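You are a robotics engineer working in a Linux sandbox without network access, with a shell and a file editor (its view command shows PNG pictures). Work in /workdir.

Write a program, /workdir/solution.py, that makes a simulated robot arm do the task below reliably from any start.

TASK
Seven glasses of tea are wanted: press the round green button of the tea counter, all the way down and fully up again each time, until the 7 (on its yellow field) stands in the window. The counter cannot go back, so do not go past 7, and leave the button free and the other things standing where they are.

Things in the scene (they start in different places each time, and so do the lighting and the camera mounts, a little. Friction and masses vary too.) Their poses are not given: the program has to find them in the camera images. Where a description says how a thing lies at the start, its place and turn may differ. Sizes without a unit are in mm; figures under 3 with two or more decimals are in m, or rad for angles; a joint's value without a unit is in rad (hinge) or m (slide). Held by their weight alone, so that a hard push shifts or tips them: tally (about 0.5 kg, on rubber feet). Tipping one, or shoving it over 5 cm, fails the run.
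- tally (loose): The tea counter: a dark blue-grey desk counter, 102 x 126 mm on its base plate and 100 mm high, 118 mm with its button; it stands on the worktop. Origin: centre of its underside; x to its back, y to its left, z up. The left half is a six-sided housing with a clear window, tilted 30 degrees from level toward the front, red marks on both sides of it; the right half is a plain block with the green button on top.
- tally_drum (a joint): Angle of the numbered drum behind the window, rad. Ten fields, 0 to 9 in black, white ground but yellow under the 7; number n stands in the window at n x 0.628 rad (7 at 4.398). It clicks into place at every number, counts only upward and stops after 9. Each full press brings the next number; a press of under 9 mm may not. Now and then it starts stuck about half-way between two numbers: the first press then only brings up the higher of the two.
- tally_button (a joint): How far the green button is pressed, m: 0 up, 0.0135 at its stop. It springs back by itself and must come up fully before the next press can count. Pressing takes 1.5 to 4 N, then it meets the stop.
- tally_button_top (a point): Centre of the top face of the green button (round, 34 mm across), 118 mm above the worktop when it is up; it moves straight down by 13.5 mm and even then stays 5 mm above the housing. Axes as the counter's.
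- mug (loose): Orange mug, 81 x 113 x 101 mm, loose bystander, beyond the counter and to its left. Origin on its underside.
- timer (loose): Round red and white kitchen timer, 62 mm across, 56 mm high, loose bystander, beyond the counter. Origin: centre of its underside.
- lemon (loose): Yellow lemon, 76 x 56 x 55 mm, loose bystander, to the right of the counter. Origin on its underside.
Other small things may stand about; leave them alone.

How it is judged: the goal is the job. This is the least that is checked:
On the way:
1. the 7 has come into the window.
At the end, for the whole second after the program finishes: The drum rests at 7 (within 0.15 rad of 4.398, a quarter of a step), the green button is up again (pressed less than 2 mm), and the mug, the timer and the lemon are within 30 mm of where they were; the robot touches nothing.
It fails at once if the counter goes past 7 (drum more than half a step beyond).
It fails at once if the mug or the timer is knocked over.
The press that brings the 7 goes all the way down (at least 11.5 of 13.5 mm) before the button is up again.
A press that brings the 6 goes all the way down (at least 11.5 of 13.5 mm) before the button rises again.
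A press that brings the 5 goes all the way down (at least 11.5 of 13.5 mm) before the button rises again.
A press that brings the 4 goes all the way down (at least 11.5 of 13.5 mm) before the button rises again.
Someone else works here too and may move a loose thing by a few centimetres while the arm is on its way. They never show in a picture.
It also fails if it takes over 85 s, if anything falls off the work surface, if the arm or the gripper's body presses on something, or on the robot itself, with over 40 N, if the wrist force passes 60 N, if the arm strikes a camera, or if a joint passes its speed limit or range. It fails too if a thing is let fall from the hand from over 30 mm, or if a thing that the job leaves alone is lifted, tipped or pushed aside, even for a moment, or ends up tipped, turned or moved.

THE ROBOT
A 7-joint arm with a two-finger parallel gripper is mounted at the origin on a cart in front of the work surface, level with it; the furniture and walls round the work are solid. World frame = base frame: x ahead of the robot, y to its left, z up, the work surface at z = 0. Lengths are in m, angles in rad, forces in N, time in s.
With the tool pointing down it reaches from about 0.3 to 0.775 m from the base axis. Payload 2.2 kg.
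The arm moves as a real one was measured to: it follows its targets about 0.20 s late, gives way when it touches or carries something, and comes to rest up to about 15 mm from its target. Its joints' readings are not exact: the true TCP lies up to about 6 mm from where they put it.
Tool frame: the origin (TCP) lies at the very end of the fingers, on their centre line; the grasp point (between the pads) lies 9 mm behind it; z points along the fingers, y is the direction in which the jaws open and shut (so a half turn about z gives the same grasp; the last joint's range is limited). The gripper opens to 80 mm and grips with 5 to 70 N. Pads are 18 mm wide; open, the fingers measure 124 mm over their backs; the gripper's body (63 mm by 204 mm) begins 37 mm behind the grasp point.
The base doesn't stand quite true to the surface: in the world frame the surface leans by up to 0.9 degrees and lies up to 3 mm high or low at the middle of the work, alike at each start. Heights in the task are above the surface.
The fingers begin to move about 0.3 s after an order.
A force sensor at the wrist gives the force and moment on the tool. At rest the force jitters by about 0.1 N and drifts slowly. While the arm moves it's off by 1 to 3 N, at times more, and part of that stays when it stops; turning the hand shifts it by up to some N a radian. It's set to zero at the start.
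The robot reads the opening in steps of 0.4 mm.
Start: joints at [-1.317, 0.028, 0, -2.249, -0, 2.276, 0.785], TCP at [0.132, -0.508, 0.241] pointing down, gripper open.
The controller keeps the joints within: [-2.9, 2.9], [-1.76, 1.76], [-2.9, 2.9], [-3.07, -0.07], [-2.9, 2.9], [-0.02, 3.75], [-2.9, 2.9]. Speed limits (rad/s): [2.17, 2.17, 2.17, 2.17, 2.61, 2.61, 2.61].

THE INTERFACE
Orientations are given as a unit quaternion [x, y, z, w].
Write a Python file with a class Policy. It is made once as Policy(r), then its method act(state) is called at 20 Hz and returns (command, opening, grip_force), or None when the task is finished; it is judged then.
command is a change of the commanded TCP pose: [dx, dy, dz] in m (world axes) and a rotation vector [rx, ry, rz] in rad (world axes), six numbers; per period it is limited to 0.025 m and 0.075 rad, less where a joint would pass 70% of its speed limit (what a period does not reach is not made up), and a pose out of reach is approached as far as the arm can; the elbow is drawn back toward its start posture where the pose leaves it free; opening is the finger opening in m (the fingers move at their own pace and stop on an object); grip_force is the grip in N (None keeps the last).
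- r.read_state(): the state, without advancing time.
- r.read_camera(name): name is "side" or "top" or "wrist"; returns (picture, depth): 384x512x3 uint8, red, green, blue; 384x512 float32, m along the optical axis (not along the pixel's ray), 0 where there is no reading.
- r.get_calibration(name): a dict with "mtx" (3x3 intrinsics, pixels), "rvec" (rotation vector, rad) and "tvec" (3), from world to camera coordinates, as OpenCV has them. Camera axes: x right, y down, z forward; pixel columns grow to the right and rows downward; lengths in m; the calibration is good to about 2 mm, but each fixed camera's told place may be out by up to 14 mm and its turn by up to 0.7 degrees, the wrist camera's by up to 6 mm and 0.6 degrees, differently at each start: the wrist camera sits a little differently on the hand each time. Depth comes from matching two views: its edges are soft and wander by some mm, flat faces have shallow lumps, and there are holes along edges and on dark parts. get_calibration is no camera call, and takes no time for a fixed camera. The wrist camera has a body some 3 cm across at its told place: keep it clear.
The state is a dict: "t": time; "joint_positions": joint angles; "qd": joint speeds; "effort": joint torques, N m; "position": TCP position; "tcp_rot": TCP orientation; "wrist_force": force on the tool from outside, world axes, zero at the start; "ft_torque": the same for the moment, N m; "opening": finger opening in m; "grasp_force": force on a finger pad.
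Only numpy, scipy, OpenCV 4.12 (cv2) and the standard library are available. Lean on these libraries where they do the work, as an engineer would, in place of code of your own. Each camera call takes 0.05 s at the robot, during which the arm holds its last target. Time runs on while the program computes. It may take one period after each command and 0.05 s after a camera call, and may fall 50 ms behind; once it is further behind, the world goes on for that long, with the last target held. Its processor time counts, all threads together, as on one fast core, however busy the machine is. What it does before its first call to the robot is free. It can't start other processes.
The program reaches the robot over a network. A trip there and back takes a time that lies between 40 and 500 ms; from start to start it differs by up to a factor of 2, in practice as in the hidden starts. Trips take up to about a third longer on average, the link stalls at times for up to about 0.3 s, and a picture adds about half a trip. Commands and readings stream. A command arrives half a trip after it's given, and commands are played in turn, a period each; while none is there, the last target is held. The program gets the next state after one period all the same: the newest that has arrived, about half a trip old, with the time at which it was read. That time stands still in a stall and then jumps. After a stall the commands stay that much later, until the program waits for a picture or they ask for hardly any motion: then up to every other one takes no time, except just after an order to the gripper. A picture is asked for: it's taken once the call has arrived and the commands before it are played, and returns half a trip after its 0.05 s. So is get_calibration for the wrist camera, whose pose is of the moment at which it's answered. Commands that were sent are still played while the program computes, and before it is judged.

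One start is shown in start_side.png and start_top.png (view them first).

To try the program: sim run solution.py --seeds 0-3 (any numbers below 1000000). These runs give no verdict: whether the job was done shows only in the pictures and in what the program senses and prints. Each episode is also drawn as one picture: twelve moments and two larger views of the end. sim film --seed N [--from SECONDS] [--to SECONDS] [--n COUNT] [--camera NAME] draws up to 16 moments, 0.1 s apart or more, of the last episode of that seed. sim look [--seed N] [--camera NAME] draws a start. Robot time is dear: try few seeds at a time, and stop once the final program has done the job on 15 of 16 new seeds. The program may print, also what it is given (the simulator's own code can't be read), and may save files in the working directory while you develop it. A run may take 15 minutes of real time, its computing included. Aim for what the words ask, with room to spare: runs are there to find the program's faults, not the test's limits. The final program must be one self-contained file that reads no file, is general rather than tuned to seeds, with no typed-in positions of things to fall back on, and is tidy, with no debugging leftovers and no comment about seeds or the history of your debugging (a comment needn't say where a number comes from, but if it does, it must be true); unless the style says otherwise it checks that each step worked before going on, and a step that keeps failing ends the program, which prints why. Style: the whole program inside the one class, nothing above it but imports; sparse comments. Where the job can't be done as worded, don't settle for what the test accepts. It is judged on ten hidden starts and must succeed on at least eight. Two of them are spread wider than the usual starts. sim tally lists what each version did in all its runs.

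View /workdir/start_side.png

View /workdir/start_top.png

```bash
cd /workdir; ls -la; sim --help; sim run --help; sim look --help; sim film --help; nproc; python3 -c "import cv2,scipy,numpy;print(cv2.__version__)"
```

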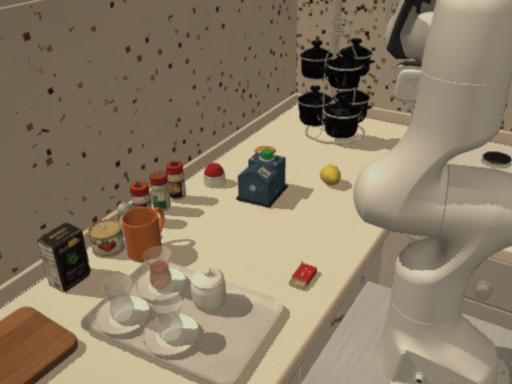

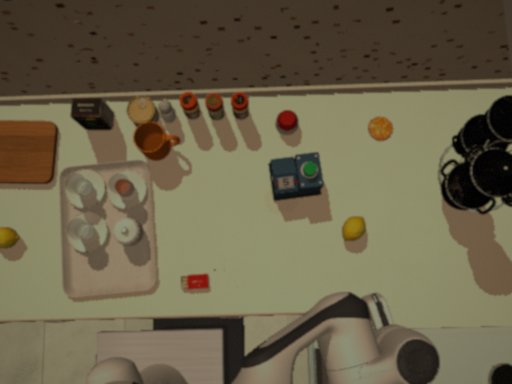

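```text
total 500
drwxr-xr-x  3 agent agent   4096 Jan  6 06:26 .
drwxr-xr-x 23 root  root    4096 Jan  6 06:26 ..
drwxr-xr-x  2 agent agent   4096 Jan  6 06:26 pics
-rw-r--r--  1 agent agent 265888 Jan  1  1970 start_side.png
-rw-r--r--  1 agent agent 229713 Jan  1  1970 start_top.png
usage: sim [-h] {run,look,film,tally} ...

positional arguments:
  {run,look,film,tally}

options:
  -h, --help            show this help message and exit
usage: sim run [-h] [--seeds SEEDS] [--film] program

positional arguments:
  program

options:
  -h, --help     show this help message and exit
  --seeds SEEDS
  --film
usage: sim look [-h] [--seed SEED] [--camera CAMERA]

options:
  -h, --help       show this help message and exit
  --seed SEED
  --camera CAMERA
usage: sim film [-h] [--seed SEED] [--from START] [--to STOP] [--n N]
                [--camera CAMERA]

options:
  -h, --help       show this help message and exit
  --seed SEED
  --from START
  --to STOP
  --n N
  --camera CAMERA
4
4.12.0
```

```bash
cd /workdir; for s in 1 2 3 4 5 6; do sim look --seed $s --camera top; done; sim look --seed 1 --camera wrist; sim look --seed 2; ls pics; sim tally
```

```text
picture: /workdir/pics/look_1.png
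picture: /workdir/pics/look_2.png
picture: /workdir/pics/look_3.png
picture: /workdir/pics/look_4.png
picture: /workdir/pics/look_5.png
picture: /workdir/pics/look_6.png
picture: /workdir/pics/look_7.png
picture: /workdir/pics/look_8.png
look_1.png
look_2.png
look_3.png
look_4.png
look_5.png
look_6.png
look_7.png
look_8.png
no runs yet
```

```bash
cd /workdir; python3 -c "
import cv2,numpy as np
im=[cv2.imread(f'pics/look_{i}.png') for i in range(1,9)]
print([i.shape for i in im])
im=[cv2.resize(i,(512,384)) for i in im]+[np.zeros((384,512,3),np.uint8)]
cv2.imwrite('m.png',np.vstack([np.hstack(im[i:i+3]) for i in (0,3,6)]))"
```

View /workdir/m.png

```text
[(384, 512, 3), (384, 512, 3), (384, 512, 3), (384, 512, 3), (384, 512, 3), (384, 512, 3), (384, 512, 3), (384, 512, 3)]
```

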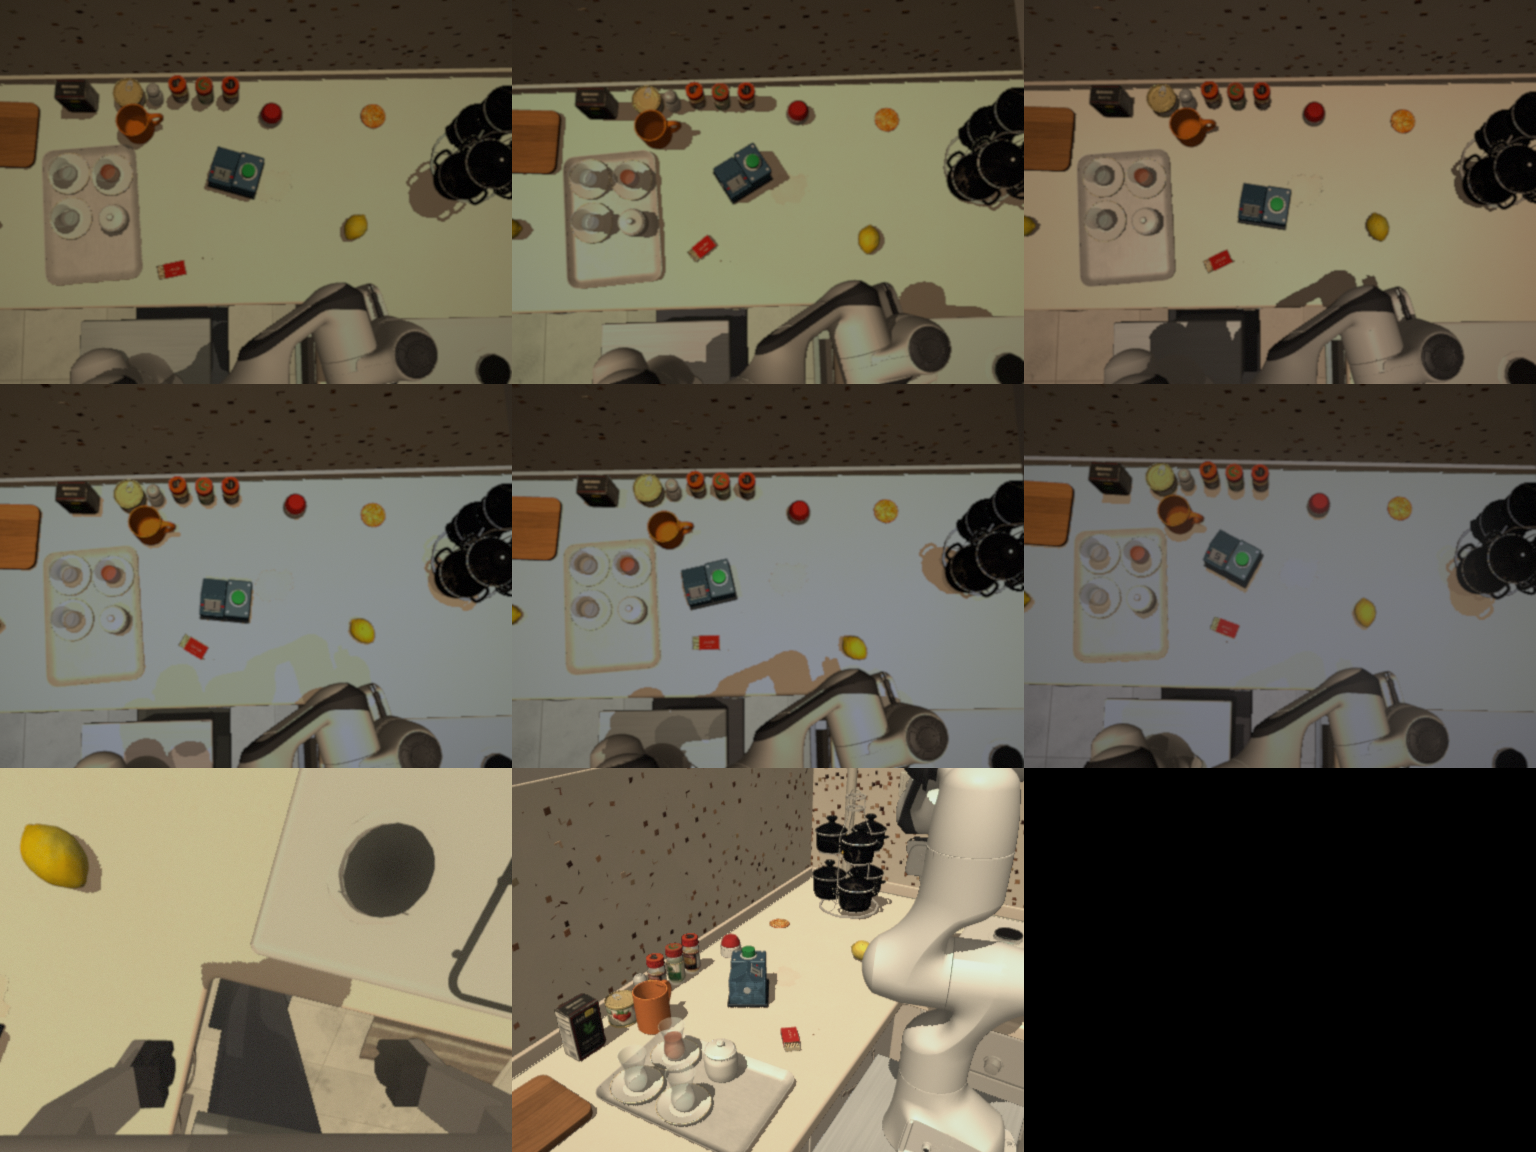

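```bash
cd /workdir; mkdir -p d; cat > probe0.py <<'E'
import numpy as np, pickle, time
class Policy:
    def __init__(s,r):
        s.r=r
    def act(s,st):
        r=s.r; out={'st':st}
        for n in ('top','side','wrist'):
            out[n]=(r.read_camera(n),r.get_calibration(n)); print(n,r.read_state()['t'],out[n][1])
        print(st)
        pickle.dump(out,open('d/p0_%d.pkl'%(time.time()*1000),'wb'))
        return None
E
sim run probe0.py --seeds 2-2; ls d
```

```text
seed 2: ran (3.88 s)
  peaks (forces smoothed over 0.04 s; joint_speed as a share of its limit): {'wrist_N': 0.06, 'joint_speed': 0.0}
  printed:
    top 0.4417 {'mtx': array([[547.43806878,   0.        , 249.33184675],
           [  0.        , 547.43806878, 181.52004042],
           [  0.        ,   0.        ,   1.        ]]), 'rvec': array([ 2.0838894 , -2.15130154,  0.17944814]), 'tvec': array([-0.23350556,  0.51139394,  1.35142552])}
    side 1.175 {'mtx': array([[524.6118862 ,   0.        , 249.69234599],
           [  0.        , 524.6118862 , 182.78103782],
           [  0.        ,   0.        ,   1.        ]]), 'rvec': array([ 0.66992787, -2.37424362,  1.36531278]), 'tvec': array([0.30865523, 0.31381933, 0.94573619])}
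    wrist 2.3583 {'mtx': array([[273.13296091,   0.        , 250.6699531 ],
           [  0.        , 273.13296091, 189.72919539],
           [  0.        ,   0.        ,   1.        ]]), 'rvec': array([-0.38718472,  3.03527665,  0.49911527]), 'tvec': array([0.01336128, 0.45609212, 0.50733602])}
    {'t': 0.0, 'joint_positions': array([-1.31704685e+00,  2.81304991e-02,  2.76012287e-04, -2.24832326e+00,
           -2.29865209e-05,  2.27625146e+00,  7.85406920e-01]), 'qd': array([ 4.16357886e-04,  3.10418449e-04,  2.69225380e-04, -2.40410631e-05,
            4.50113180e-04,  4.54541347e-04, -1.38494675e-05]), 'effort': array([-4.56654229e-01, -2.90215090e+01, -4.01714451e-01,  2.09728920e+01,
            4.97090415e-01,  2.30472238e+00, -1.12860398e-02]), 'position': array([ 0.13195962, -0.50825931,  0.2410973 ]), 'tcp_rot': array([ 7.90982619e-01, -6.11838612e-01, -8.29866941e-05, -5.80374689e-05]), 'wrist_force': array([0., 0., 0.]), 'ft_torque': array([ 0.00070216,  0.00366324, -0.00199514]), 'grasp_force': 0.0, 'opening': 0.080592}
1 run
p0_1799216895758.pkl
```

```bash
cd /workdir; cat > a0.py <<'E'
import pickle,glob,numpy as np,cv2
from scipy.spatial.transform import Rotation as R
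np.set_printoptions(precision=4,suppress=True)
o=pickle.load(open(sorted(glob.glob('d/p0*'))[-1],'rb'))
def cloud(d,c):
    v,u=np.indices(d.shape);K=c['mtx']
    P=np.dstack([(u-K[0,2])/K[0,0]*d,(v-K[1,2])/K[1,1]*d,d])
    return (P-c['tvec'])@R.from_rotvec(c['rvec']).as_matrix()
ims=[]
for n in ('top','side','wrist'):
    (im,d),c=o[n];Rc=R.from_rotvec(c['rvec']).as_matrix()
    print(n,-Rc.T@c['tvec'])
    P=cloud(d,c)
    z=cv2.applyColorMap(np.clip((P[...,2]+.03)/.35*255,0,255).astype(np.uint8),cv2.COLORMAP_JET);z[d==0]=0
    ims.append(np.vstack([im[...,::-1],z]))
    if n=='wrist':
        T=R.from_quat(o['st']['tcp_rot']).as_matrix()
        print(T, T.T@(-Rc.T@c['tvec']-o['st']['position']),T.T@Rc.T)
    if n=='top':
        for p in [(470,140),(440,160),(240,160),(240,75)]: print(p,P[p[1],p[0]])
        m=(P[...,2]>.13)&(d>0)&(P[...,0]>.35)&(P[...,0]<.72);print(P[m].min(0),P[m].max(0))
cv2.imwrite('m.png',np.hstack(ims))
E
python3 a0.py
```

View /workdir/m.png

```text
top [ 0.2475 -0.2669  1.4177]
(470, 140) [ 0.5534 -0.7559  0.2029]
(440, 160) [ 0.5472 -0.7442  0.0268]
(240, 160) [ 0.5418 -0.2298  0.1281]
(240, 75) [ 0.7766 -0.2345  0.0822]
[ 0.4272 -0.8845  0.13  ] [0.7199 0.1998 0.545 ]
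side [-0.131  0.712  0.751]
wrist [ 0.1623 -0.5721  0.3346]
[[ 0.2513 -0.9679 -0.0001]
 [-0.9679 -0.2513  0.0002]
 [-0.0002  0.     -1.    ]] [ 0.0694 -0.0133 -0.0935] [[-0.0002 -0.9474 -0.3201]
 [ 1.     -0.0003  0.0001]
 [-0.0002 -0.3201  0.9474]]
```

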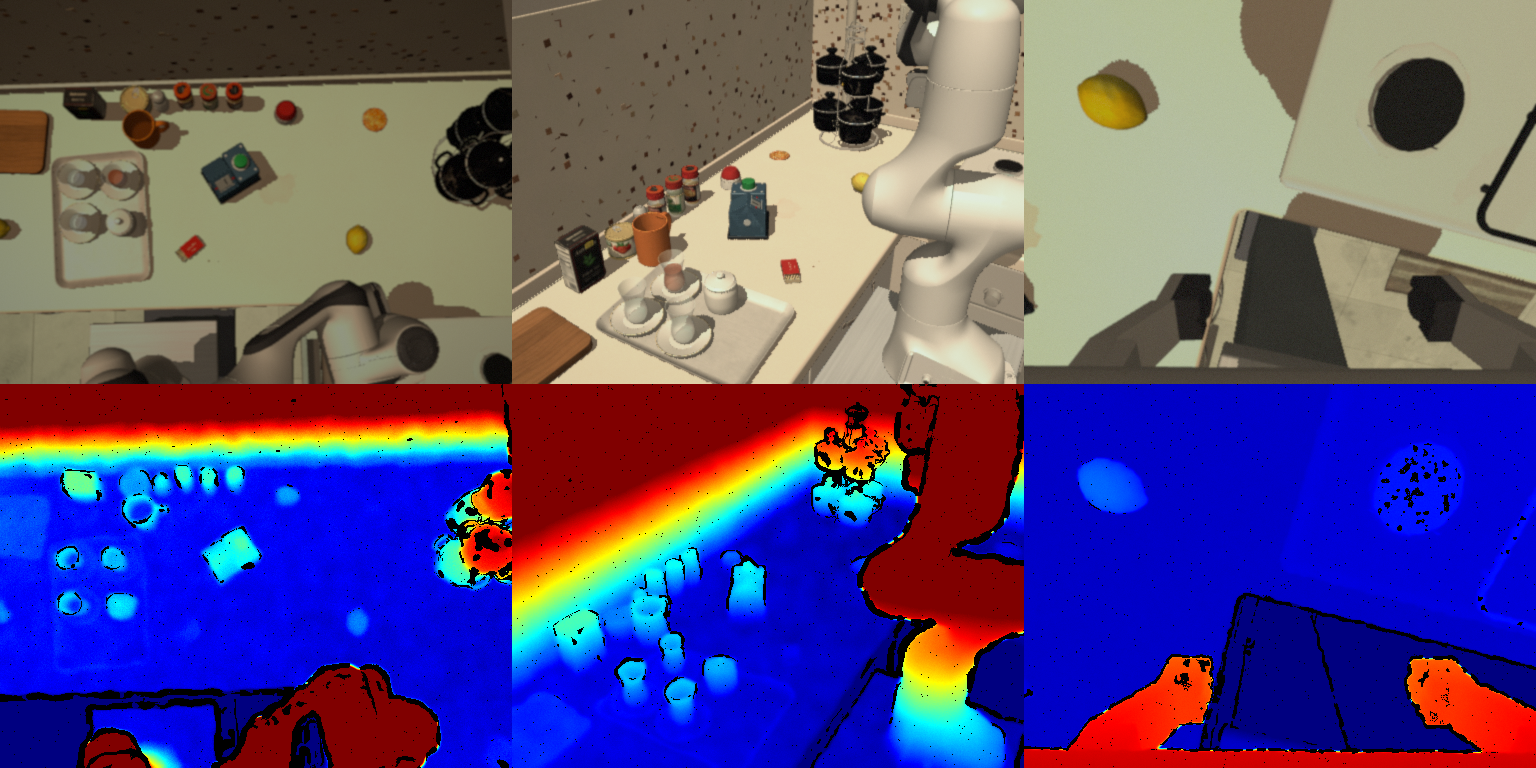

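```bash
cd /workdir; cat > probe1.py <<'E'
import numpy as np, pickle, time, cv2
from scipy.spatial.transform import Rotation as R
class Policy:
    def __init__(s,r):
        s.r=r; s.g=s.run(); s.log=[]; s.pics=[]
    def act(s,st):
        s.st=st
        if not s.log:
            s.p=st['position'].copy(); M=R.from_quat(st['tcp_rot']).as_matrix(); s.yaw=np.arctan2(M[1,0],M[0,0])
        s.log.append((st,s.p.copy()))
        c=next(s.g,None)
        if c is None:
            pickle.dump((s.log,s.pics),open('d/p1_%d.pkl'%(time.time()*1000),'wb')); return None
        s.p+=c[:3]; s.yaw+=c[5]
        return c,0.0,20
    def cloud(s,d,c):
        v,u=np.indices(d.shape);K=c['mtx']
        P=np.dstack([(u-K[0,2])/K[0,0]*d,(v-K[1,2])/K[1,1]*d,d])
        return (P-c['tvec'])@R.from_rotvec(c['rvec']).as_matrix()
    def snap(s,n):
        im,d=s.r.read_camera(n);c=s.r.get_calibration(n);s.pics.append((n,im,d,c,s.r.read_state()))
        P=s.cloud(d,c);h=cv2.cvtColor(im,cv2.COLOR_RGB2HSV)
        m=(h[...,0]>45)&(h[...,0]<85)&(h[...,1]>120)&(h[...,2]>40)&(d>0)&(abs(P[...,2]-.115)<.03)
        k,l,stt,_=cv2.connectedComponentsWithStats(m.astype(np.uint8))
        b=np.median(P[l==1+np.argmax(stt[1:,4])],0)
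        print(n,s.st['t'],b,s.st['position'],s.p)
        return b,P
    def move(s,p,yaw,T):
        n=int(T*20);d=np.r_[p-s.p,0,0,yaw-s.yaw];u=np.linspace(0,1,n+1);w=np.diff(u*u*(3-2*u))
        for x in w: yield d*x
    def wait(s,T):
        for _ in range(int(T*20)): yield np.zeros(6)
    def run(s):
        b,P=s.snap('top')
        m=(np.linalg.norm(P[...,:2]-b[:2],axis=2)<.11)&(P[...,2]>.06)&(P[...,2]<.14)
        c=P[m][:,:2].mean(0)-b[:2]; cy=np.arctan2(c[1],c[0])-np.pi/2; print('yaw',np.degrees(cy))
        y=cy+np.radians(125)
        yield from s.move(b+[0,0,.07],y,4); yield from s.wait(1.5)
        b,P=s.snap('wrist')
        yield from s.move(s.p+b+[0,0,.025]-s.st['position'],y,1); yield from s.wait(1.5)
        b,P=s.snap('wrist')
        yield from s.move(s.p+b+[0,0,.025]-s.st['position'],y,.5); yield from s.wait(1.5)
        b,P=s.snap('wrist')
        for k in range(3):
            top=s.p.copy();f0=s.st['wrist_force'][2]
            while s.st['wrist_force'][2]-f0<9 and s.p[2]>top[2]-.08: yield np.r_[0,0,-.0005*(k+1),0,0,0]
            yield from s.wait(1.5)
            s.snap('wrist')
            yield from s.move(top,y,1); yield from s.wait(1.5)
            s.snap('wrist')
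E
sim run probe1.py --seeds 2-2; ls d pics
```

```text
seed 2: ran (46.83 s)
  peaks (forces smoothed over 0.04 s; joint_speed as a share of its limit): {'wrist_N': 20.82, 'joint_speed': 0.44}
  printed:
    top 0.0 [ 0.54100335 -0.23000838  0.12554224] [ 0.13195962 -0.50825931  0.2410973 ] [ 0.13195962 -0.50825931  0.2410973 ]
    yaw 34.76897540263486
    wrist 5.975 [ 0.53237168 -0.23754854  0.11793886] [ 0.53778306 -0.22742465  0.19260532] [ 0.54100335 -0.23000838  0.19554224]
    wrist 9.6167 [ 0.53115591 -0.23692763  0.11782922] [ 0.53264881 -0.23973871  0.14463858] [ 0.53559197 -0.24013227  0.14587579]
    wrist 13.0083 [ 0.53113471 -0.23679795  0.11787757] [ 0.53348837 -0.23791717  0.14421355] [ 0.53409908 -0.23732119  0.14406642]
    wrist 21.9 [ 0.52531108 -0.23368281  0.10404332] [ 0.53335155 -0.23696381  0.10363744] [ 0.53409908 -0.23732119  0.08206642]
    wrist 25.575 [ 0.53054371 -0.23635934  0.11803658] [ 0.53581483 -0.23891349  0.1376653 ] [ 0.53409908 -0.23732119  0.14406642]
    wrist 31.7333 [ 0.52475062 -0.23360137  0.10390138] [ 0.53229046 -0.23642487  0.10350521] [ 0.53409908 -0.23732119  0.07706642]
    wrist 35.4917 [ 0.53021868 -0.23618784  0.11802355] [ 0.5351104  -0.23867428  0.13767276] [ 0.53409908 -0.23732119  0.14406642]
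    wrist 40.4333 [ 0.52438887 -0.23366744  0.10385994] [ 0.53175034 -0.23621987  0.10345272] [ 0.53409908 -0.23732119  0.07506642]
    wrist 44.125 [ 0.53010319 -0.23607257  0.11802791] [ 0.53485979 -0.23846196  0.13731491] [ 0.53409908 -0.23732119  0.14406642]
seed 2 drawn, picture: /workdir/pics/film_2_2.png
1 run
d:
p0_1799216895758.pkl
p1_1799217051574.pkl

pics:
film_2_2.png
look_1.png
look_2.png
look_3.png
look_4.png
look_5.png
look_6.png
look_7.png
look_8.png
```

```bash
cd /workdir; cat > a1.py <<'E'
import pickle,glob,numpy as np,cv2
log,pics=pickle.load(open(sorted(glob.glob('d/p1*'))[-1],'rb'))
ims=[p[1][...,::-1] for p in pics[1:]]
cv2.imwrite('m.png',np.vstack([np.hstack(ims[i:i+3]) for i in (0,3,6)]))
try:
    import matplotlib;matplotlib.use('Agg');import matplotlib.pyplot as plt
    t=[l[0]['t'] for l in log];f,a=plt.subplots(3,1,figsize=(16,11))
    a[0].plot(t,[l[0]['position'][2] for l in log],'.-',t,[l[1][2] for l in log]);a[0].set_ylim(.06,.16);a[0].grid()
    a[1].plot(t,[l[0]['wrist_force'] for l in log]);a[1].grid()
    a[2].plot(t,[(l[0]['position']-l[1])[:2] for l in log]);a[2].set_ylim(-.01,.01)
    plt.savefig('g.png')
except Exception as e: print(e)
print(log[-1][0])
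E
python3 a1.py
```

View /workdir/m.png

View /workdir/g.png

```text
No module named 'matplotlib'
{'t': 44.125, 'joint_positions': array([-0.43207418,  0.3598569 ,  0.0152986 , -2.09172449, -0.02848518,
        2.45627016, -2.37768192]), 'qd': array([-0.00030934,  0.00024334,  0.00054943,  0.00013073,  0.00043393,
       -0.00017711, -0.00028736]), 'effort': array([  0.04723522, -39.48451142,  -0.4798829 ,  19.89881858,
         1.548283  ,   1.88714714,  -0.3316534 ]), 'position': array([ 0.53485979, -0.23846196,  0.13731491]), 'tcp_rot': array([ 1.86040752e-01,  9.82518615e-01, -6.71580677e-03,  9.52844873e-04]), 'wrist_force': array([-2.6072101 , -0.07954394,  0.06708974]), 'ft_torque': array([-0.04366446, -0.007554  ,  0.03799468]), 'grasp_force': 0.0, 'opening': 0.000368}
```

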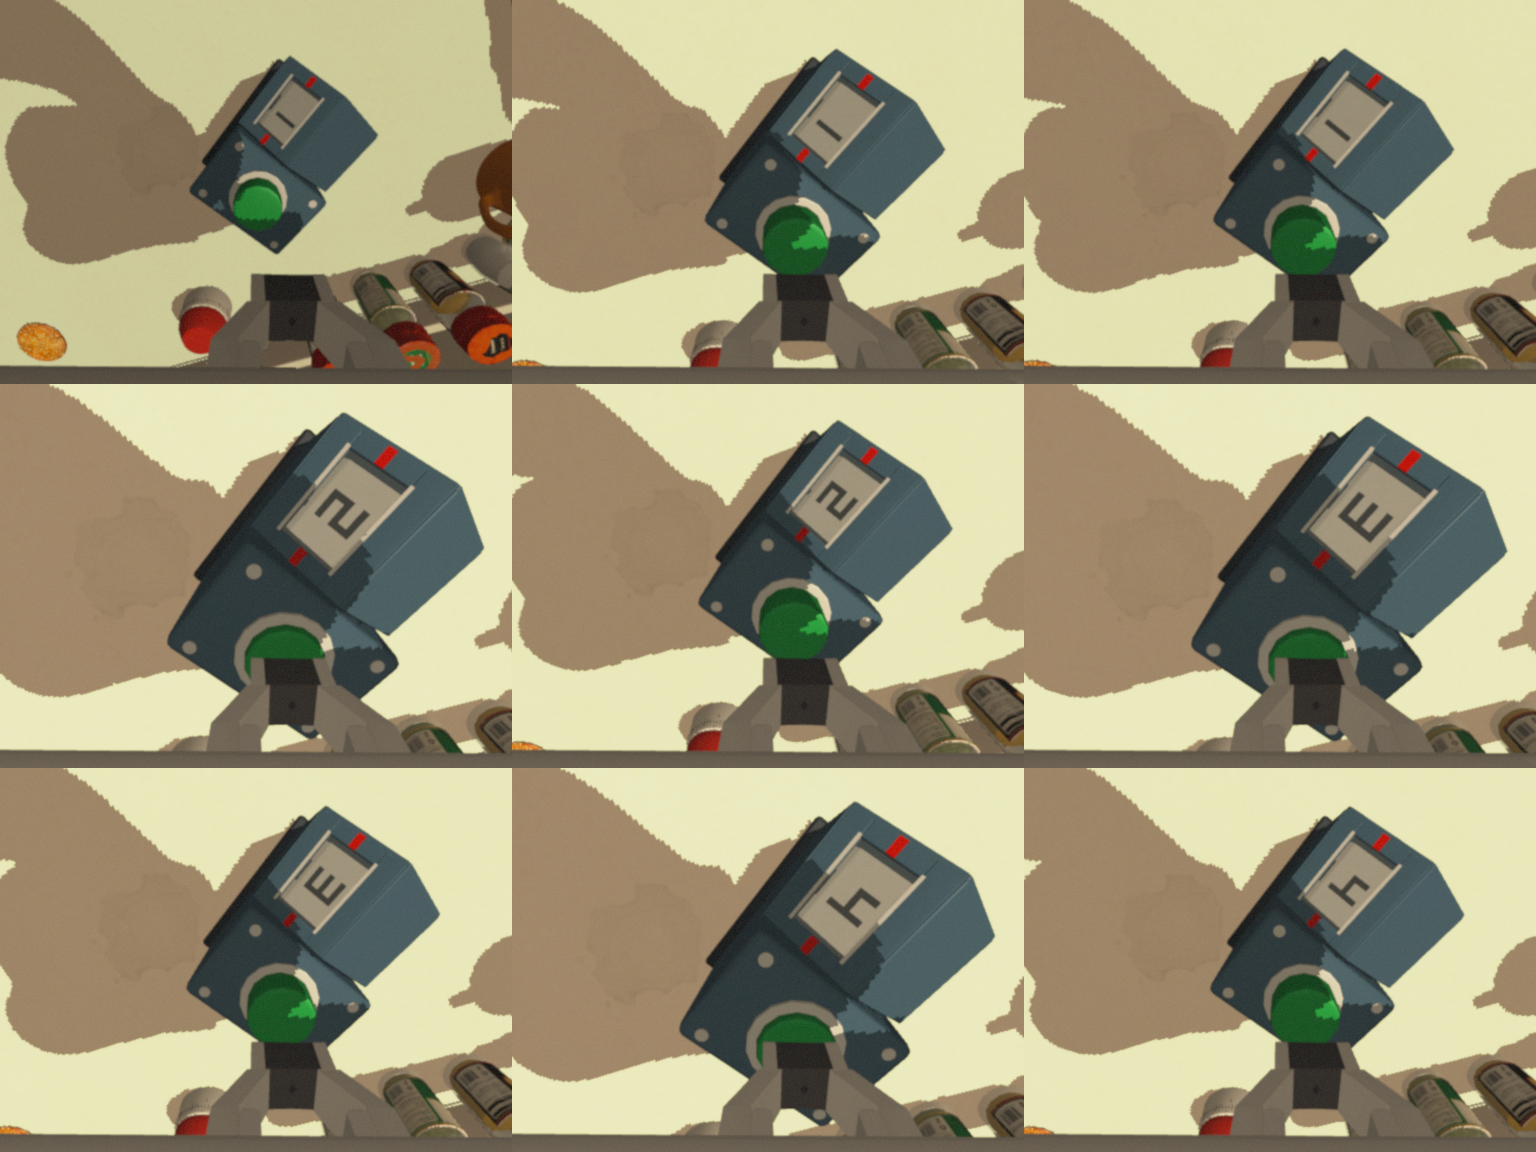

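```text
The path /workdir/g.png does not exist. Please provide a valid path.
```

```bash
cd /workdir; cat > a1.py <<'E'
import pickle,glob,numpy as np,cv2
np.set_printoptions(precision=1,suppress=True,linewidth=150)
log,pics=pickle.load(open(sorted(glob.glob('d/p1*'))[-1],'rb'))
for i,(s,p) in enumerate(log):
    if i%3==0 and (s['t']>2.5): print(i,round(s['t'],2),(s['position']-p)*1000,round(p[2]*1000,1),round(s['position'][2]*1000,1),s['wrist_force'])
E
python3 a1.py
```

```text
42 2.57 [-98.6 -73.2   7.6] 216.6 224.2 [-0.6  1.1  1.3]
45 2.73 [-98.9 -73.    7.9] 214.1 221.9 [ 0.8  3.  -2.6]
48 2.81 [-110.3  -80.1    9.5] 211.6 221.0 [-2.6  1.5 -2.4]
51 3.0 [-103.5  -73.1   10.8] 209.2 220.0 [-0.5  1.3  0.5]
54 3.14 [-103.9  -70.6   13.1] 206.8 219.9 [-1.6  0.7  0.9]
57 3.31 [-100.6  -63.7   13.2] 204.7 217.8 [-0.8 -0.1  0.7]
60 3.41 [-105.6  -63.7   12.8] 202.7 215.4 [-2.9  2.7  1. ]
63 3.55 [-102.7  -58.6   11.9] 200.8 212.8 [-1.2  2.8  0.1]
66 3.75 [-89.3 -48.1  10.9] 199.2 210.2 [-3.3  2.1  1.2]
69 3.92 [-79.3 -41.3   9.8] 197.9 207.7 [-2.8  2.7  0.9]
72 4.07 [-70.2 -35.4   8.5] 196.8 205.3 [-0.7  0.2 -1.8]
75 4.22 [-58.7 -28.1   6.8] 196.1 202.9 [-3.2  1.3 -0. ]
78 4.38 [-46.7 -20.7   5. ] 195.6 200.7 [-5.   0.4 -0. ]
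81 4.53 [-33.7 -12.7   3. ] 195.5 198.6 [-5.   0.7  1.2]
84 4.67 [-22.   -5.7   1.3] 195.5 196.8 [-3.   0.2  1.3]
87 4.73 [-18.1  -3.3   0.6] 195.5 196.2 [-1.6 -0.4  1.5]
90 4.98 [-6.3  4.7 -1.1] 195.5 194.4 [-3.1 -0.4 -1.9]
93 5.11 [-3.7  6.  -1.7] 195.5 193.9 [-2.6 -0.7 -0.8]
96 5.22 [-3.   5.5 -2. ] 195.5 193.6 [-3.1 -0.1 -0.3]
99 5.42 [-3.1  4.2 -2.2] 195.5 193.3 [-3.3  0.2  0.2]
102 5.51 [-3.1  3.8 -2.3] 195.5 193.2 [-3.7 -0.1  0.2]
105 5.68 [-3.1  3.3 -2.6] 195.5 193.0 [-2.9 -0.3  0. ]
108 5.84 [-3.2  3.  -2.8] 195.5 192.8 [-3.  -0.   0.5]
111 7.25 [-3.4  0.9 -3.1] 195.2 192.0 [-3.1 -0.1 -0.3]
114 7.35 [-2.9  1.9  1.7] 190.4 192.0 [-3.  -0.   0.1]
117 7.44 [-1.9  3.8 10.5] 181.5 192.1 [-3.  -0.1  0.2]
120 7.58 [-0.8  5.9 21.3] 170.7 192.0 [-2.9 -0.  -0. ]
123 7.83 [ 0.3  7.9 32.2] 159.9 192.0 [-3.3 -0.1  0.2]
126 7.97 [ 0.6  9.  39.6] 151.0 190.6 [-3.  -0.4  0.6]
129 8.14 [-1.   8.8 38.2] 146.2 184.5 [-3.1  0.   1.1]
132 8.3 [-2.2  6.7 28.8] 145.9 174.7 [-3.2  0.5  0.5]
135 8.45 [-2.5  4.  17.7] 145.9 163.6 [-1.7 -1.3 -0.5]
138 8.57 [-2.7  2.1  9.5] 145.9 155.4 [-2.5 -0.6 -0.7]
141 8.71 [-3.1  0.6  2.2] 145.9 148.1 [-2.5 -0.4 -1.1]
144 8.83 [-3.2  0.1 -0.7] 145.9 145.2 [-2.9 -0.7  0. ]
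147 8.98 [-3.1  0.2 -1. ] 145.9 144.9 [-2.7 -0.3  0.2]
150 9.19 [-2.9  0.5 -1.1] 145.9 144.8 [-2.6 -0.2  0.1]
153 9.34 [-2.9  0.5 -1.1] 145.9 144.7 [-2.7 -0.2  0.1]
156 9.5 [-2.9  0.4 -1.2] 145.9 144.7 [-2.6 -0.1 -0. ]
159 9.62 [-2.9  0.4 -1.2] 145.9 144.6 [-2.8 -0.2 -0. ]
162 11.16 [-2.8  0.1 -1.3] 145.7 144.4 [-2.9 -0.3  0.1]
165 11.28 [-2.2 -1.  -0.6] 145.0 144.4 [-2.9 -0.2  0.3]
168 11.43 [-1.6 -2.1  0.2] 144.3 144.4 [-2.9  0.1  0.2]
171 11.57 [-1.4 -2.4  0.3] 144.1 144.4 [-3.  -0.4 -0.1]
174 11.72 [-1.4 -2.3  0.4] 144.1 144.4 [-2.7 -0.4  0.3]
177 11.89 [-1.2 -2.   0.3] 144.1 144.4 [-2.8 -0.6  0. ]
180 12.04 [-0.8 -1.1  0.3] 144.1 144.4 [-2.8 -0.5  0. ]
183 12.21 [-0.5 -0.5  0.3] 144.1 144.3 [-2.4 -0.4 -0.1]
186 12.33 [-0.5 -0.4  0.3] 144.1 144.3 [-2.6 -0.2 -0.1]
189 12.41 [-0.6 -0.5  0.2] 144.1 144.3 [-2.9 -0.1 -0. ]
192 12.64 [-0.6 -0.6  0.2] 144.1 144.2 [-2.9 -0.5  0.2]
195 12.77 [-0.6 -0.6  0.2] 144.1 144.3 [-2.7 -0.2  0.1]
198 12.91 [-0.6 -0.6  0.2] 144.1 144.2 [-2.6 -0.2 -0. ]
201 14.26 [-0.6 -0.6  0.6] 143.6 144.2 [-2.7 -0.4  0.1]
204 14.42 [-0.6 -0.6  2.1] 142.1 144.2 [-2.5 -0.2 -0.1]
207 14.56 [-0.6 -0.6  3.6] 140.6 144.1 [-2.5 -0.5 -0.1]
210 14.63 [-0.6 -0.6  5.1] 139.1 144.2 [-2.7 -0.5  0.1]
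213 14.85 [-0.6 -0.6  6.6] 137.6 144.2 [-2.8 -0.3 -0.1]
216 14.96 [-0.7 -0.6  7.9] 136.1 144.0 [-3.  -0.4  0. ]
219 15.15 [-1.1 -0.4  8.3] 134.6 142.9 [-3.   0.1  0.4]
222 15.31 [-1.2 -0.3  8.3] 133.1 141.3 [-2.9 -0.1  0.4]
225 15.47 [-1.3 -0.3  8.1] 131.6 139.6 [-2.9 -0.2  0.6]
228 15.6 [-1.3 -0.2  8.1] 130.1 138.2 [-3.3 -0.2  0.5]
231 15.68 [-1.3 -0.2  8.9] 128.6 137.5 [-2.6  0.5  0.3]
234 15.9 [-1.2 -0.2  8.2] 127.1 135.3 [-2.6  0.5  0.3]
237 16.02 [-1.2 -0.2  8.5] 125.6 134.0 [-2.9 -0.2  0.6]
240 16.22 [-1.2 -0.2  8. ] 124.1 132.1 [-2.9 -0.2  0.5]
243 16.27 [-1.2 -0.2  9. ] 122.6 131.5 [-2.9 -0.5  0.2]
246 16.42 [-1.2 -0.2  9.1] 121.1 130.1 [-2.7 -0.2  0.4]
249 16.67 [-1.2 -0.2  8.1] 119.6 127.6 [-2.9 -0.  -0.5]
252 16.79 [-1.1 -0.1  8.3] 118.1 126.4 [-3.  -0.5  0. ]
255 16.89 [-1.1 -0.2  8.9] 116.6 125.5 [-3.2 -0.7  0.4]
258 17.01 [-1.2 -0.1  9.3] 115.1 124.4 [-2.5 -0.2 -0. ]
261 17.27 [-1.1 -0.1  8.2] 113.6 121.8 [-2.8 -0.1 -0. ]
264 17.42 [-1.1 -0.1  8.3] 112.1 120.4 [-2.9  0.1  0.1]
267 17.56 [-1.1 -0.1  8.5] 110.6 119.0 [-2.7  0.1  0.3]
270 17.71 [-1.1 -0.1  8.6] 109.1 117.6 [-2.9 -0.6  0.7]
273 17.82 [-1.  -0.1  9.6] 107.6 117.2 [-3.1  0.3  1. ]
276 17.9 [-1.1 -0.1 10.8] 106.1 116.9 [-3.6 -0.   1.2]
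279 18.12 [-1.  -0.  10.9] 104.6 115.4 [-2.8  0.1  1.5]
282 18.28 [-1.   0.  11.7] 103.1 114.8 [-3.7  0.5  3. ]
285 18.45 [-1.   0.1 12.9] 101.6 114.4 [-3.5  0.6  3.1]
288 18.6 [-1.   0.  13.1] 100.1 113.2 [-3.5  0.4  2.3]
291 18.73 [-1.   0.1 13.1] 98.6 111.6 [-3.   0.5  2.6]
294 18.85 [-1.   0.2 12.8] 97.1 109.9 [-2.9  0.4  2. ]
297 18.97 [-1.   0.2 12.8] 95.6 108.3 [-3.2  0.8  1.9]
300 19.21 [-1.1  0.2 11.8] 94.1 105.9 [-3.7  0.6  2.4]
303 19.33 [-1.   0.3 12.3] 92.6 104.9 [-3.5  0.3  2.4]
306 19.51 [-0.9  0.3 13. ] 91.1 104.1 [-4.4  0.8  4.8]
309 19.67 [-0.9  0.3 14.6] 89.6 104.1 [-4.3  0.6  4.8]
312 19.69 [-0.9  0.3 16. ] 88.1 104.1 [-4.5  0.6  4.7]
315 19.94 [-0.9  0.4 17.4] 86.6 104.0 [-5.   1.3  6.4]
318 20.12 [-0.9  0.3 18.9] 85.1 103.9 [-5.3  1.2  7.9]
321 20.18 [-0.9  0.4 20.4] 83.6 103.9 [-5.9  1.4  8.2]
324 20.35 [-0.8  0.4 21.8] 82.1 103.9 [-6.1  1.3  9.3]
327 20.56 [-0.8  0.4 21.7] 82.1 103.8 [-6.4  1.6 11. ]
330 20.7 [-0.8  0.4 21.7] 82.1 103.7 [-6.9  1.9 11.7]
333 20.82 [-0.8  0.4 21.6] 82.1 103.7 [-7.4  2.1 12.6]
336 20.95 [-0.8  0.4 21.6] 82.1 103.7 [-7.5  1.9 13.5]
339 21.16 [-0.8  0.4 21.6] 82.1 103.6 [-7.8  2.3 14.1]
342 21.32 [-0.7  0.4 21.6] 82.1 103.6 [-7.8  2.  14.4]
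345 21.47 [-0.7  0.4 21.6] 82.1 103.6 [-8.   2.2 14.1]
348 21.61 [-0.7  0.4 21.6] 82.1 103.6 [-7.9  2.2 14.1]
351 21.74 [-0.7  0.4 21.5] 82.1 103.6 [-7.9  2.1 14.1]
354 21.9 [-0.7  0.4 21.6] 82.1 103.6 [-7.9  2.1 14.1]
357 23.19 [-0.8  0.4 17.8] 85.8 103.6 [-7.8  2.1 14.3]
360 23.34 [-0.7  0.4  8.2] 95.5 103.6 [-7.8  2.1 14.5]
363 23.47 [-0.7  0.4 -4.8] 108.4 103.6 [-7.9  2.1 14.2]
366 23.64 [ -0.8   0.4 -18.6] 122.2 103.6 [-7.9  2.1 14.1]
369 23.82 [ -0.7   0.4 -30.6] 134.4 103.7 [-7.7  1.9 12.3]
372 23.95 [ -0.6   0.2 -38.3] 142.3 104.0 [-6.8  1.6  7.6]
375 24.12 [ -0.6   0.1 -39.6] 144.1 104.4 [-4.5  1.1  2.5]
378 24.24 [  0.1  -0.3 -37.5] 144.1 106.5 [-4.3  0.6  1.8]
381 24.33 [  0.8  -0.8 -32.7] 144.1 111.3 [-4.6 -0.   1.5]
384 24.45 [  1.3  -1.2 -23.9] 144.1 120.2 [-3.1 -0.4 -0.1]
387 24.73 [ 1.9 -1.7 -7.7] 144.1 136.4 [-3.  -0.6 -0.3]
390 24.86 [ 1.9 -1.6 -6.3] 144.1 137.7 [-3.1 -0.3  0.1]
393 24.97 [ 1.8 -1.6 -6.4] 144.1 137.7 [-3.1  0.  -0.1]
396 25.06 [ 1.8 -1.6 -6.4] 144.1 137.7 [-3.  -0.4  0. ]
399 25.3 [ 1.7 -1.6 -6.4] 144.1 137.7 [-3.  -0.3 -0.2]
402 25.48 [ 1.7 -1.6 -6.4] 144.1 137.7 [-3.3 -0.4  0.2]
405 26.96 [ 1.7 -1.6 -5.4] 143.1 137.7 [-3.2 -0.3 -0.1]
408 27.09 [ 1.7 -1.6 -2.4] 140.1 137.6 [-3.  -0.6  0. ]
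411 27.17 [ 1.7 -1.6  0.6] 137.1 137.7 [-2.9 -0.5 -0. ]
414 27.38 [ 1.7 -1.6  3.6] 134.1 137.6 [-3.  -0.3 -0.3]
417 27.54 [ 1.7 -1.6  6.6] 131.1 137.7 [-3.  -0.3  0. ]
420 27.64 [ 1.7 -1.6  9.6] 128.1 137.7 [-2.9 -0.3  0.1]
423 27.81 [ 1.7 -1.6 12.5] 125.1 137.6 [-2.9 -0.8 -0.1]
426 28.0 [ 1.3 -1.4 14.4] 122.1 136.5 [-2.5 -0.  -0.2]
429 28.08 [ 0.9 -1.2 16.2] 119.1 135.3 [-3.  -0.1  0.3]
432 28.28 [-0.3 -0.6 15.4] 116.1 131.4 [-3.  -0.6  0.3]
435 28.45 [-1.3 -0.2 15.1] 113.1 128.2 [-2.5  0.2 -0. ]
438 28.61 [-2.2  0.3 15.2] 110.1 125.3 [-2.3 -0.  -0.3]
441 28.7 [-2.3  0.4 16.5] 107.1 123.6 [-2.2 -0.5  0.3]
444 28.88 [-2.3  0.4 16. ] 104.1 120.1 [-2.8  0.3  0. ]
447 29.05 [-2.2  0.5 15.8] 101.1 116.8 [-2.8 -0.5  1.3]
450 29.2 [-2.2  0.5 16.9] 98.1 115.0 [-3.8 -0.1  2.8]
453 29.3 [-2.1  0.5 19.3] 95.1 114.4 [-4.1 -0.2  2.6]
456 29.45 [-2.1  0.5 20.9] 92.1 112.9 [-3.7  0.3  3. ]
459 29.65 [-2.2  0.7 19.6] 89.1 108.7 [-3.7 -0.2  2.9]
462 29.8 [-2.2  0.8 19. ] 86.1 105.0 [-4.1  0.1  2.3]
465 29.92 [-2.   0.9 20.9] 83.1 104.0 [-6.4  0.6  7.3]
468 30.07 [-2.   0.8 23.9] 80.1 104.0 [-6.1  1.2  7.4]
471 30.24 [-2.   0.8 26.8] 77.1 103.9 [-6.5  1.3  9.4]
474 30.4 [-1.9  0.9 26.7] 77.1 103.8 [-7.3  1.6 11.4]
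477 30.54 [-1.9  0.9 26.6] 77.1 103.7 [-8.3  2.1 13.3]
480 30.63 [-1.9  0.9 26.6] 77.1 103.7 [-9.2  2.2 14.7]
483 30.63 [-1.9  0.9 26.6] 77.1 103.7 [-9.2  2.2 14.7]
486 30.97 [-1.8  0.9 26.4] 77.1 103.5 [-10.2   2.6  18.3]
489 31.08 [-1.8  0.9 26.4] 77.1 103.5 [-9.9  2.7 18.4]
492 31.31 [-1.8  0.9 26.4] 77.1 103.5 [-10.    2.8  18.5]
495 31.41 [-1.9  0.9 26.4] 77.1 103.4 [-10.2   2.8  18.4]
498 31.58 [-1.8  0.9 26.4] 77.1 103.5 [-10.2   2.6  18.6]
501 31.73 [-1.8  0.9 26.4] 77.1 103.5 [-10.2   2.8  18.5]
504 33.16 [-1.8  0.9 22.4] 81.1 103.5 [-10.1   2.5  18.4]
507 33.27 [-1.8  0.9 11.9] 91.5 103.5 [-10.    2.7  18.3]
510 33.47 [-1.8  0.9 -2.1] 105.6 103.5 [-10.    2.7  18.4]
513 33.58 [ -1.8   0.9 -17. ] 120.5 103.5 [-10.3   2.8  18.4]
516 33.67 [ -1.8   0.9 -30.1] 133.6 103.5 [-10.    2.6  17.8]
519 33.82 [ -1.8   0.9 -38.6] 142.2 103.6 [-9.9  2.5 16.5]
522 34.05 [ -1.6   0.6 -39.9] 144.1 104.2 [-7.3  1.5  6. ]
525 34.18 [ -1.3   0.4 -38.9] 144.1 105.2 [-4.8  0.9  1.8]
528 34.35 [  0.1  -0.5 -30.6] 144.1 113.4 [-4.7  0.6  2.1]
531 34.47 [  0.8  -1.  -21.2] 144.1 122.9 [-2.7 -0.2 -0.5]
534 34.65 [ 1.2 -1.4 -9.4] 144.1 134.7 [-2.8 -0.2  0.3]
537 34.73 [ 1.2 -1.4 -6.9] 144.1 137.1 [-3.3  0.  -0.3]
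540 34.88 [ 1.1 -1.4 -6.3] 144.1 137.7 [-3.2 -0.2  0.1]
543 34.99 [ 1.  -1.4 -6.4] 144.1 137.7 [-3.3  0.  -0.1]
546 35.19 [ 1.  -1.4 -6.4] 144.1 137.7 [-3.  -0.1 -0. ]
549 35.34 [ 1.  -1.3 -6.4] 144.1 137.7 [-3.2 -0.4 -0.2]
552 36.72 [ 1.  -1.4 -4.9] 142.6 137.7 [-3.1 -0.2 -0.3]
555 36.79 [ 1.  -1.4 -0.4] 138.1 137.7 [-2.9 -0.1 -0.3]
558 36.98 [ 1.  -1.4  4.1] 133.6 137.7 [-3.  -0.2 -0.2]
561 37.16 [ 1.  -1.4  8.6] 129.1 137.7 [-3.1 -0.4 -0.3]
564 37.28 [ 1.  -1.4 13.1] 124.6 137.7 [-3.  -0.2 -0.2]
567 37.46 [ 0.9 -1.3 17.4] 120.1 137.5 [-3.2 -0.5 -0.1]
570 37.58 [ 0.5 -1.1 20.4] 115.6 136.0 [-2.3 -0.7  0.7]
573 37.59 [ 0.4 -1.  24.5] 111.1 135.6 [-2.7 -0.7  0.6]
576 37.88 [-2.   0.1 21.3] 106.6 127.8 [-3.3 -0.6  1.1]
579 38.05 [-3.   0.6 21.8] 102.1 123.8 [-2.9 -0.3  0.4]
582 38.2 [-3.   0.6 24.1] 97.6 121.7 [-2.9  0.1 -0.3]
585 38.3 [-2.9  0.6 26.7] 93.1 119.7 [-4.  -0.5 -0.1]
588 38.51 [-2.7  0.7 26.1] 88.6 114.7 [-3.7  0.5  2.4]
591 38.62 [-2.7  0.8 28.8] 84.1 112.9 [-3.5  0.2  2.3]
594 38.8 [-2.7  0.9 29.3] 79.6 108.8 [-3.9  1.2  1.4]
597 38.97 [-2.6  1.  28.7] 75.1 103.7 [-6.6  2.7 14.7]
600 39.07 [-2.4  1.1 28.9] 75.1 103.9 [-7.1  1.7  8.8]
603 39.2 [-2.5  1.  28.8] 75.1 103.9 [-6.8  1.9  9.7]
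606 39.37 [-2.5  1.  28.7] 75.1 103.7 [-7.7  2.1 13. ]
609 39.48 [-2.4  1.1 28.6] 75.1 103.6 [-8.8  2.5 15.4]
612 39.68 [-2.3  1.1 28.4] 75.1 103.5 [-10.3   3.1  19.1]
615 39.81 [-2.3  1.1 28.4] 75.1 103.5 [-10.4   3.2  19.2]
618 39.98 [-2.3  1.1 28.4] 75.1 103.5 [-10.1   2.9  19. ]
621 40.15 [-2.3  1.1 28.4] 75.1 103.5 [-10.3   2.9  19.1]
624 40.3 [-2.3  1.1 28.4] 75.1 103.5 [-10.2   3.2  18.9]
627 40.43 [-2.3  1.1 28.4] 75.1 103.5 [-10.1   3.2  19.3]
630 41.78 [-2.4  1.1 24.2] 79.3 103.5 [-10.3   3.1  19. ]
633 41.89 [-2.3  1.1 13.5] 90.0 103.5 [-10.4   3.1  18.9]
636 42.08 [-2.4  1.1 -0.9] 104.4 103.5 [-10.2   2.9  19.1]
639 42.25 [ -2.4   1.1 -16.3] 119.8 103.4 [-10.2   3.2  18.8]
642 42.41 [ -2.3   1.1 -29.7] 133.3 103.6 [-9.8  2.5 16.5]
645 42.58 [ -2.2   0.9 -38.1] 142.1 104.1 [-7.9  2.1  8.6]
648 42.73 [ -2.    0.6 -39.3] 144.1 104.8 [-5.4  0.9  1.6]
651 42.85 [ -0.8   0.1 -35. ] 144.1 109.0 [-4.4  0.3  1.2]
654 42.98 [  0.1  -0.5 -27.3] 144.1 116.8 [-3.7 -0.3  0.5]
657 43.12 [  0.6  -0.9 -18.8] 144.1 125.3 [-3.2 -0.3  1. ]
660 43.28 [ 0.9 -1.1 -9.7] 144.1 134.3 [-3.  -0.5  0.8]
663 43.44 [ 0.9 -1.2 -6.7] 144.1 137.4 [-2.5  0.5 -0. ]
666 43.6 [ 0.8 -1.2 -6.7] 144.1 137.3 [-2.7 -0.   0.1]
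669 43.77 [ 0.7 -1.2 -6.8] 144.1 137.3 [-2.7  0.1  0. ]
672 43.8 [ 0.7 -1.2 -6.8] 144.1 137.3 [-2.7  0.1 -0.1]
675 44.02 [ 0.8 -1.2 -6.7] 144.1 137.3 [-2.6 -0.1  0.1]
```

```bash
cd /workdir; cat > a2.py <<'E'
import pickle,glob,numpy as np,cv2
from scipy.spatial.transform import Rotation as R
np.set_printoptions(precision=1,suppress=True,linewidth=150)
log,pics=pickle.load(open(sorted(glob.glob('d/p1*'))[-1],'rb'))
def cloud(d,c):
    v,u=np.indices(d.shape);K=c['mtx']
    P=np.dstack([(u-K[0,2])/K[0,0]*d,(v-K[1,2])/K[1,1]*d,d])
    return (P-c['tvec'])@R.from_rotvec(c['rvec']).as_matrix()
out=[]
for n,im,d,c,st in pics[1:]:
    Rc=R.from_rotvec(c['rvec']).as_matrix();T=R.from_quat(st['tcp_rot']).as_matrix()
    print('he',T.T@(-Rc.T@c['tvec']-st['position'])*1e3)
    P=cloud(d,c);h=cv2.cvtColor(im,cv2.COLOR_RGB2HSV)
    g=(h[...,0]>45)&(h[...,0]<85)&(h[...,1]>120)&(d>0)&(abs(P[...,2]-.115)<.03)
    zt=np.percentile(P[g][:,2],70);top=g&(P[...,2]>zt-.003)
    (x,y),r=cv2.minEnclosingCircle(P[top][:,:2].astype(np.float32)*1000);b=np.array([x,y,zt*1000])/1000
    m=((h[...,0]<8)|(h[...,0]>170))&(h[...,1]>140)&(d>0)&(np.linalg.norm(P-b,axis=2)<.11)&(P[...,2]>.06)
    k,l,s,_=cv2.connectedComponentsWithStats(m.astype(np.uint8))
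    M=[np.median(P[l==i],0) for i in range(1,k) if s[i,4]>10];M.sort(key=lambda p:np.linalg.norm(p-b))
    ey=M[1]-M[0];L=np.linalg.norm(ey);ey[2]=0;ey/=np.linalg.norm(ey);ex=np.cross(ey,[0,0,1]);F=np.array([ex,ey,[0,0,1]])
    print(b*1e3,r,s[1:,4],L*1e3,np.degrees(np.arctan2(ex[1],ex[0])),[F@(p-b)*1e3 for p in M])
    w=(M[0]+M[1])/2;up=ex*np.cos(np.pi/6)+np.array([0,0,.5]);nn=np.cross(-ey,up)
    v,u=np.mgrid[-120:120,-140:140]*.00025
    G=w-u[...,None]*ey-v[...,None]*up
    uv=cv2.projectPoints(G.reshape(-1,3),c['rvec'],c['tvec'],c['mtx'],None)[0].reshape(240,280,2).astype(np.float32)
    out.append(cv2.remap(im,uv,None,cv2.INTER_CUBIC)[...,::-1])
    Pw=cv2.remap(P.astype(np.float32),uv,None,cv2.INTER_NEAREST);print(' win depth',np.median((Pw[90:150,110:170]-w)@nn)*1e3, 'view',np.array([-ey,up,nn])@(-Rc.T@c['tvec']-w)*1e3)
    Q=(P-st['position'])@T*1e3
    if len(out)==1:
        for row in range(268,345,5): print(row,[Q[row,col] for col in (268,290,312)])
        f=(d>0)&(abs(Q[...,0])<25)&(abs(Q[...,1])<40)&(Q[...,2]>-15)&(Q[...,2]<12);print(np.percentile(Q[f],[2,10,50,90,98],axis=0))
cv2.imwrite('m.png',np.vstack([np.hstack(out[i:i+3]) for i in (0,3,6)]))
E
python3 a2.py
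```

View /workdir/m.png

```text
he [ 69.4 -13.3 -93.5]
[ 619.8 -203.   118.3] 108.18368530273438 [695   6   1   1   3   1   2 196] 80.47745865097518 -179.12825771273828 [array([-78.2, -39.3, -17.5]), array([-78.2,  41.2, -16.5])]
 win depth 30.91427708828448 view [ -8.4 291.2  44.3]
268 [array([-126.5,    7.7,  190. ]), array([-125.1,   34.1,  188. ]), array([-125.4,   60.7,  188.4])]
273 [array([ 69.4, -13.3, -93.5]), array([-123.9,   32.4,  176.4]), array([ 69.4, -13.3, -93.5])]
278 [array([ 5.6, -6.9, -7.5]), array([ 3.8,  1.8, -5. ]), array([ 4.9,  9.8, -6.5])]
283 [array([ 5.2, -7. , -9.8]), array([ 4. ,  1.3, -8.3]), array([ 5.1,  9.1, -9.8])]
288 [array([  5. ,  -7.1, -12.4]), array([  5.2,   0.7, -12.6]), array([  4.8,   8.6, -12.1])]
293 [array([  5.4,  -7.3, -15.4]), array([  5.2,   0.3, -15.2]), array([  3.8,   8.4, -13.5])]
298 [array([  5.1,  -7.5, -17.6]), array([  5.5,  -0.1, -18.1]), array([  5.3,   7.4, -17.8])]
303 [array([  4. ,  -7.5, -18.7]), array([  3.8,  -0.1, -18.5]), array([  3.5,   7.4, -18.2])]
308 [array([  2.4,  -7.5, -19.2]), array([  2.1,  -0.1, -18.9]), array([  2.2,   7.3, -19. ])]
313 [array([ -0.2,  -7.4, -18.7]), array([ -0.3,   0.1, -18.6]), array([  0.1,   7.5, -19. ])]
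318 [array([ -1.5,  -7.4, -19.6]), array([ -4. ,   0.5, -16.9]), array([ -1.2,   7.4, -19.9])]
323 [array([ -3.3,  -7.4, -19.9]), array([ -4.6,   0.3, -18.5]), array([ -3.9,   7.7, -19.3])]
328 [array([ -5.7,  -7.4, -19.7]), array([ -6.7,   0.4, -18.7]), array([ -7.2,   8.2, -18.2])]
333 [array([ -8.4,  -7.3, -19.2]), array([ -9.8,   0.6, -17.9]), array([ -8.3,   8. , -19.3])]
338 [array([-10.5,  -7.2, -19.3]), array([-12.2,   0.8, -17.8]), array([-10.6,   8.2, -19.2])]
343 [array([-213.3,    7.7,  161.4]), array([-224.8,   36.4,  171.8]), array([ 69.4, -13.3, -93.5])]
[[-19.2 -13.2 -14.8]
 [  0.2 -11.  -14.1]
 [  5.    0.5 -10.2]
 [  5.7  12.8  -4.8]
 [  6.1  19.2   4.7]]
he [ 69.4 -13.3 -93.5]
[ 534.5 -237.6  118.2] 16.961750030517578 [134 104  10] 47.91537022651356 29.958312100782898 [array([-21.8,  35.7, -29.1]), array([-21.8,  83.6, -27.8])]
 win depth -1.8683429586760385 view [ 15.1  46.8 145.7]
he [ 69.4 -13.3 -93.5]
[ 534.6 -238.7  118.3] 17.15479850769043 [134  99   1   9   4] 47.79345282509244 29.98383010917278 [array([-21.3,  36.9, -28.8]), array([-21.3,  84.7, -27.9])]
 win depth -1.8731646040895336 view [ 14.   47.9 144.6]
he [ 69.4 -13.3 -93.5]
[ 533.7 -236.8  104.4] 16.100162506103516 [271 180] 47.84969257677061 29.846520029666255 [array([-21.5,  35.2, -14.8]), array([-21.5,  83. , -14.2])]
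 win depth -2.021454667118756 view [ 13.5  27.  109.3]
he [ 69.4 -13.3 -93.5]
[ 534.3 -237.7  118.4] 16.930028915405273 [159 108   1   9   1] 47.96331086428525 29.820017251072198 [array([-21.7,  35.7, -28.7]), array([-21.7,  83.7, -27.8])]
 win depth -2.006619994668151 view [ 14.6  43.8 137.3]
he [ 69.4 -13.4 -93.5]
[ 533.4 -236.8  104.3] 16.006084442138672 [264 180] 47.89648566200436 29.94453953285391 [array([-21. ,  35. , -14.9]), array([-21. ,  82.9, -14. ])]
 win depth -1.9450834988118848 view [ 12.6  26.3 109.7]
he [ 69.4 -13.3 -93.5]
[ 534.4 -237.1  118.5] 17.068607330322266 [159 108   1] 47.82731552814874 29.915717266708874 [array([-22. ,  35.4, -28.9]), array([-22. ,  83.2, -27.9])]
 win depth -1.877571566330968 view [ 14.1  43.3 137.7]
he [ 69.4 -13.3 -93.5]
[ 532.4 -237.   104.3] 16.10595703125 [269 183] 47.86531966919124 30.00872684401567 [array([-20.1,  34.7, -14.9]), array([-20.1,  82.6, -13.9])]
 win depth -1.9181866859702676 view [ 12.1  26.  109.8]
he [ 69.4 -13.3 -93.4]
[ 534.5 -236.9  118.5] 16.836284637451172 [162 109   2   1] 48.0075708395425 29.950977581793254 [array([-22. ,  35.3, -29. ]), array([-22. ,  83.3, -27.8])]
 win depth -1.8484109676738287 view [ 13.8  43.  137.5]
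```

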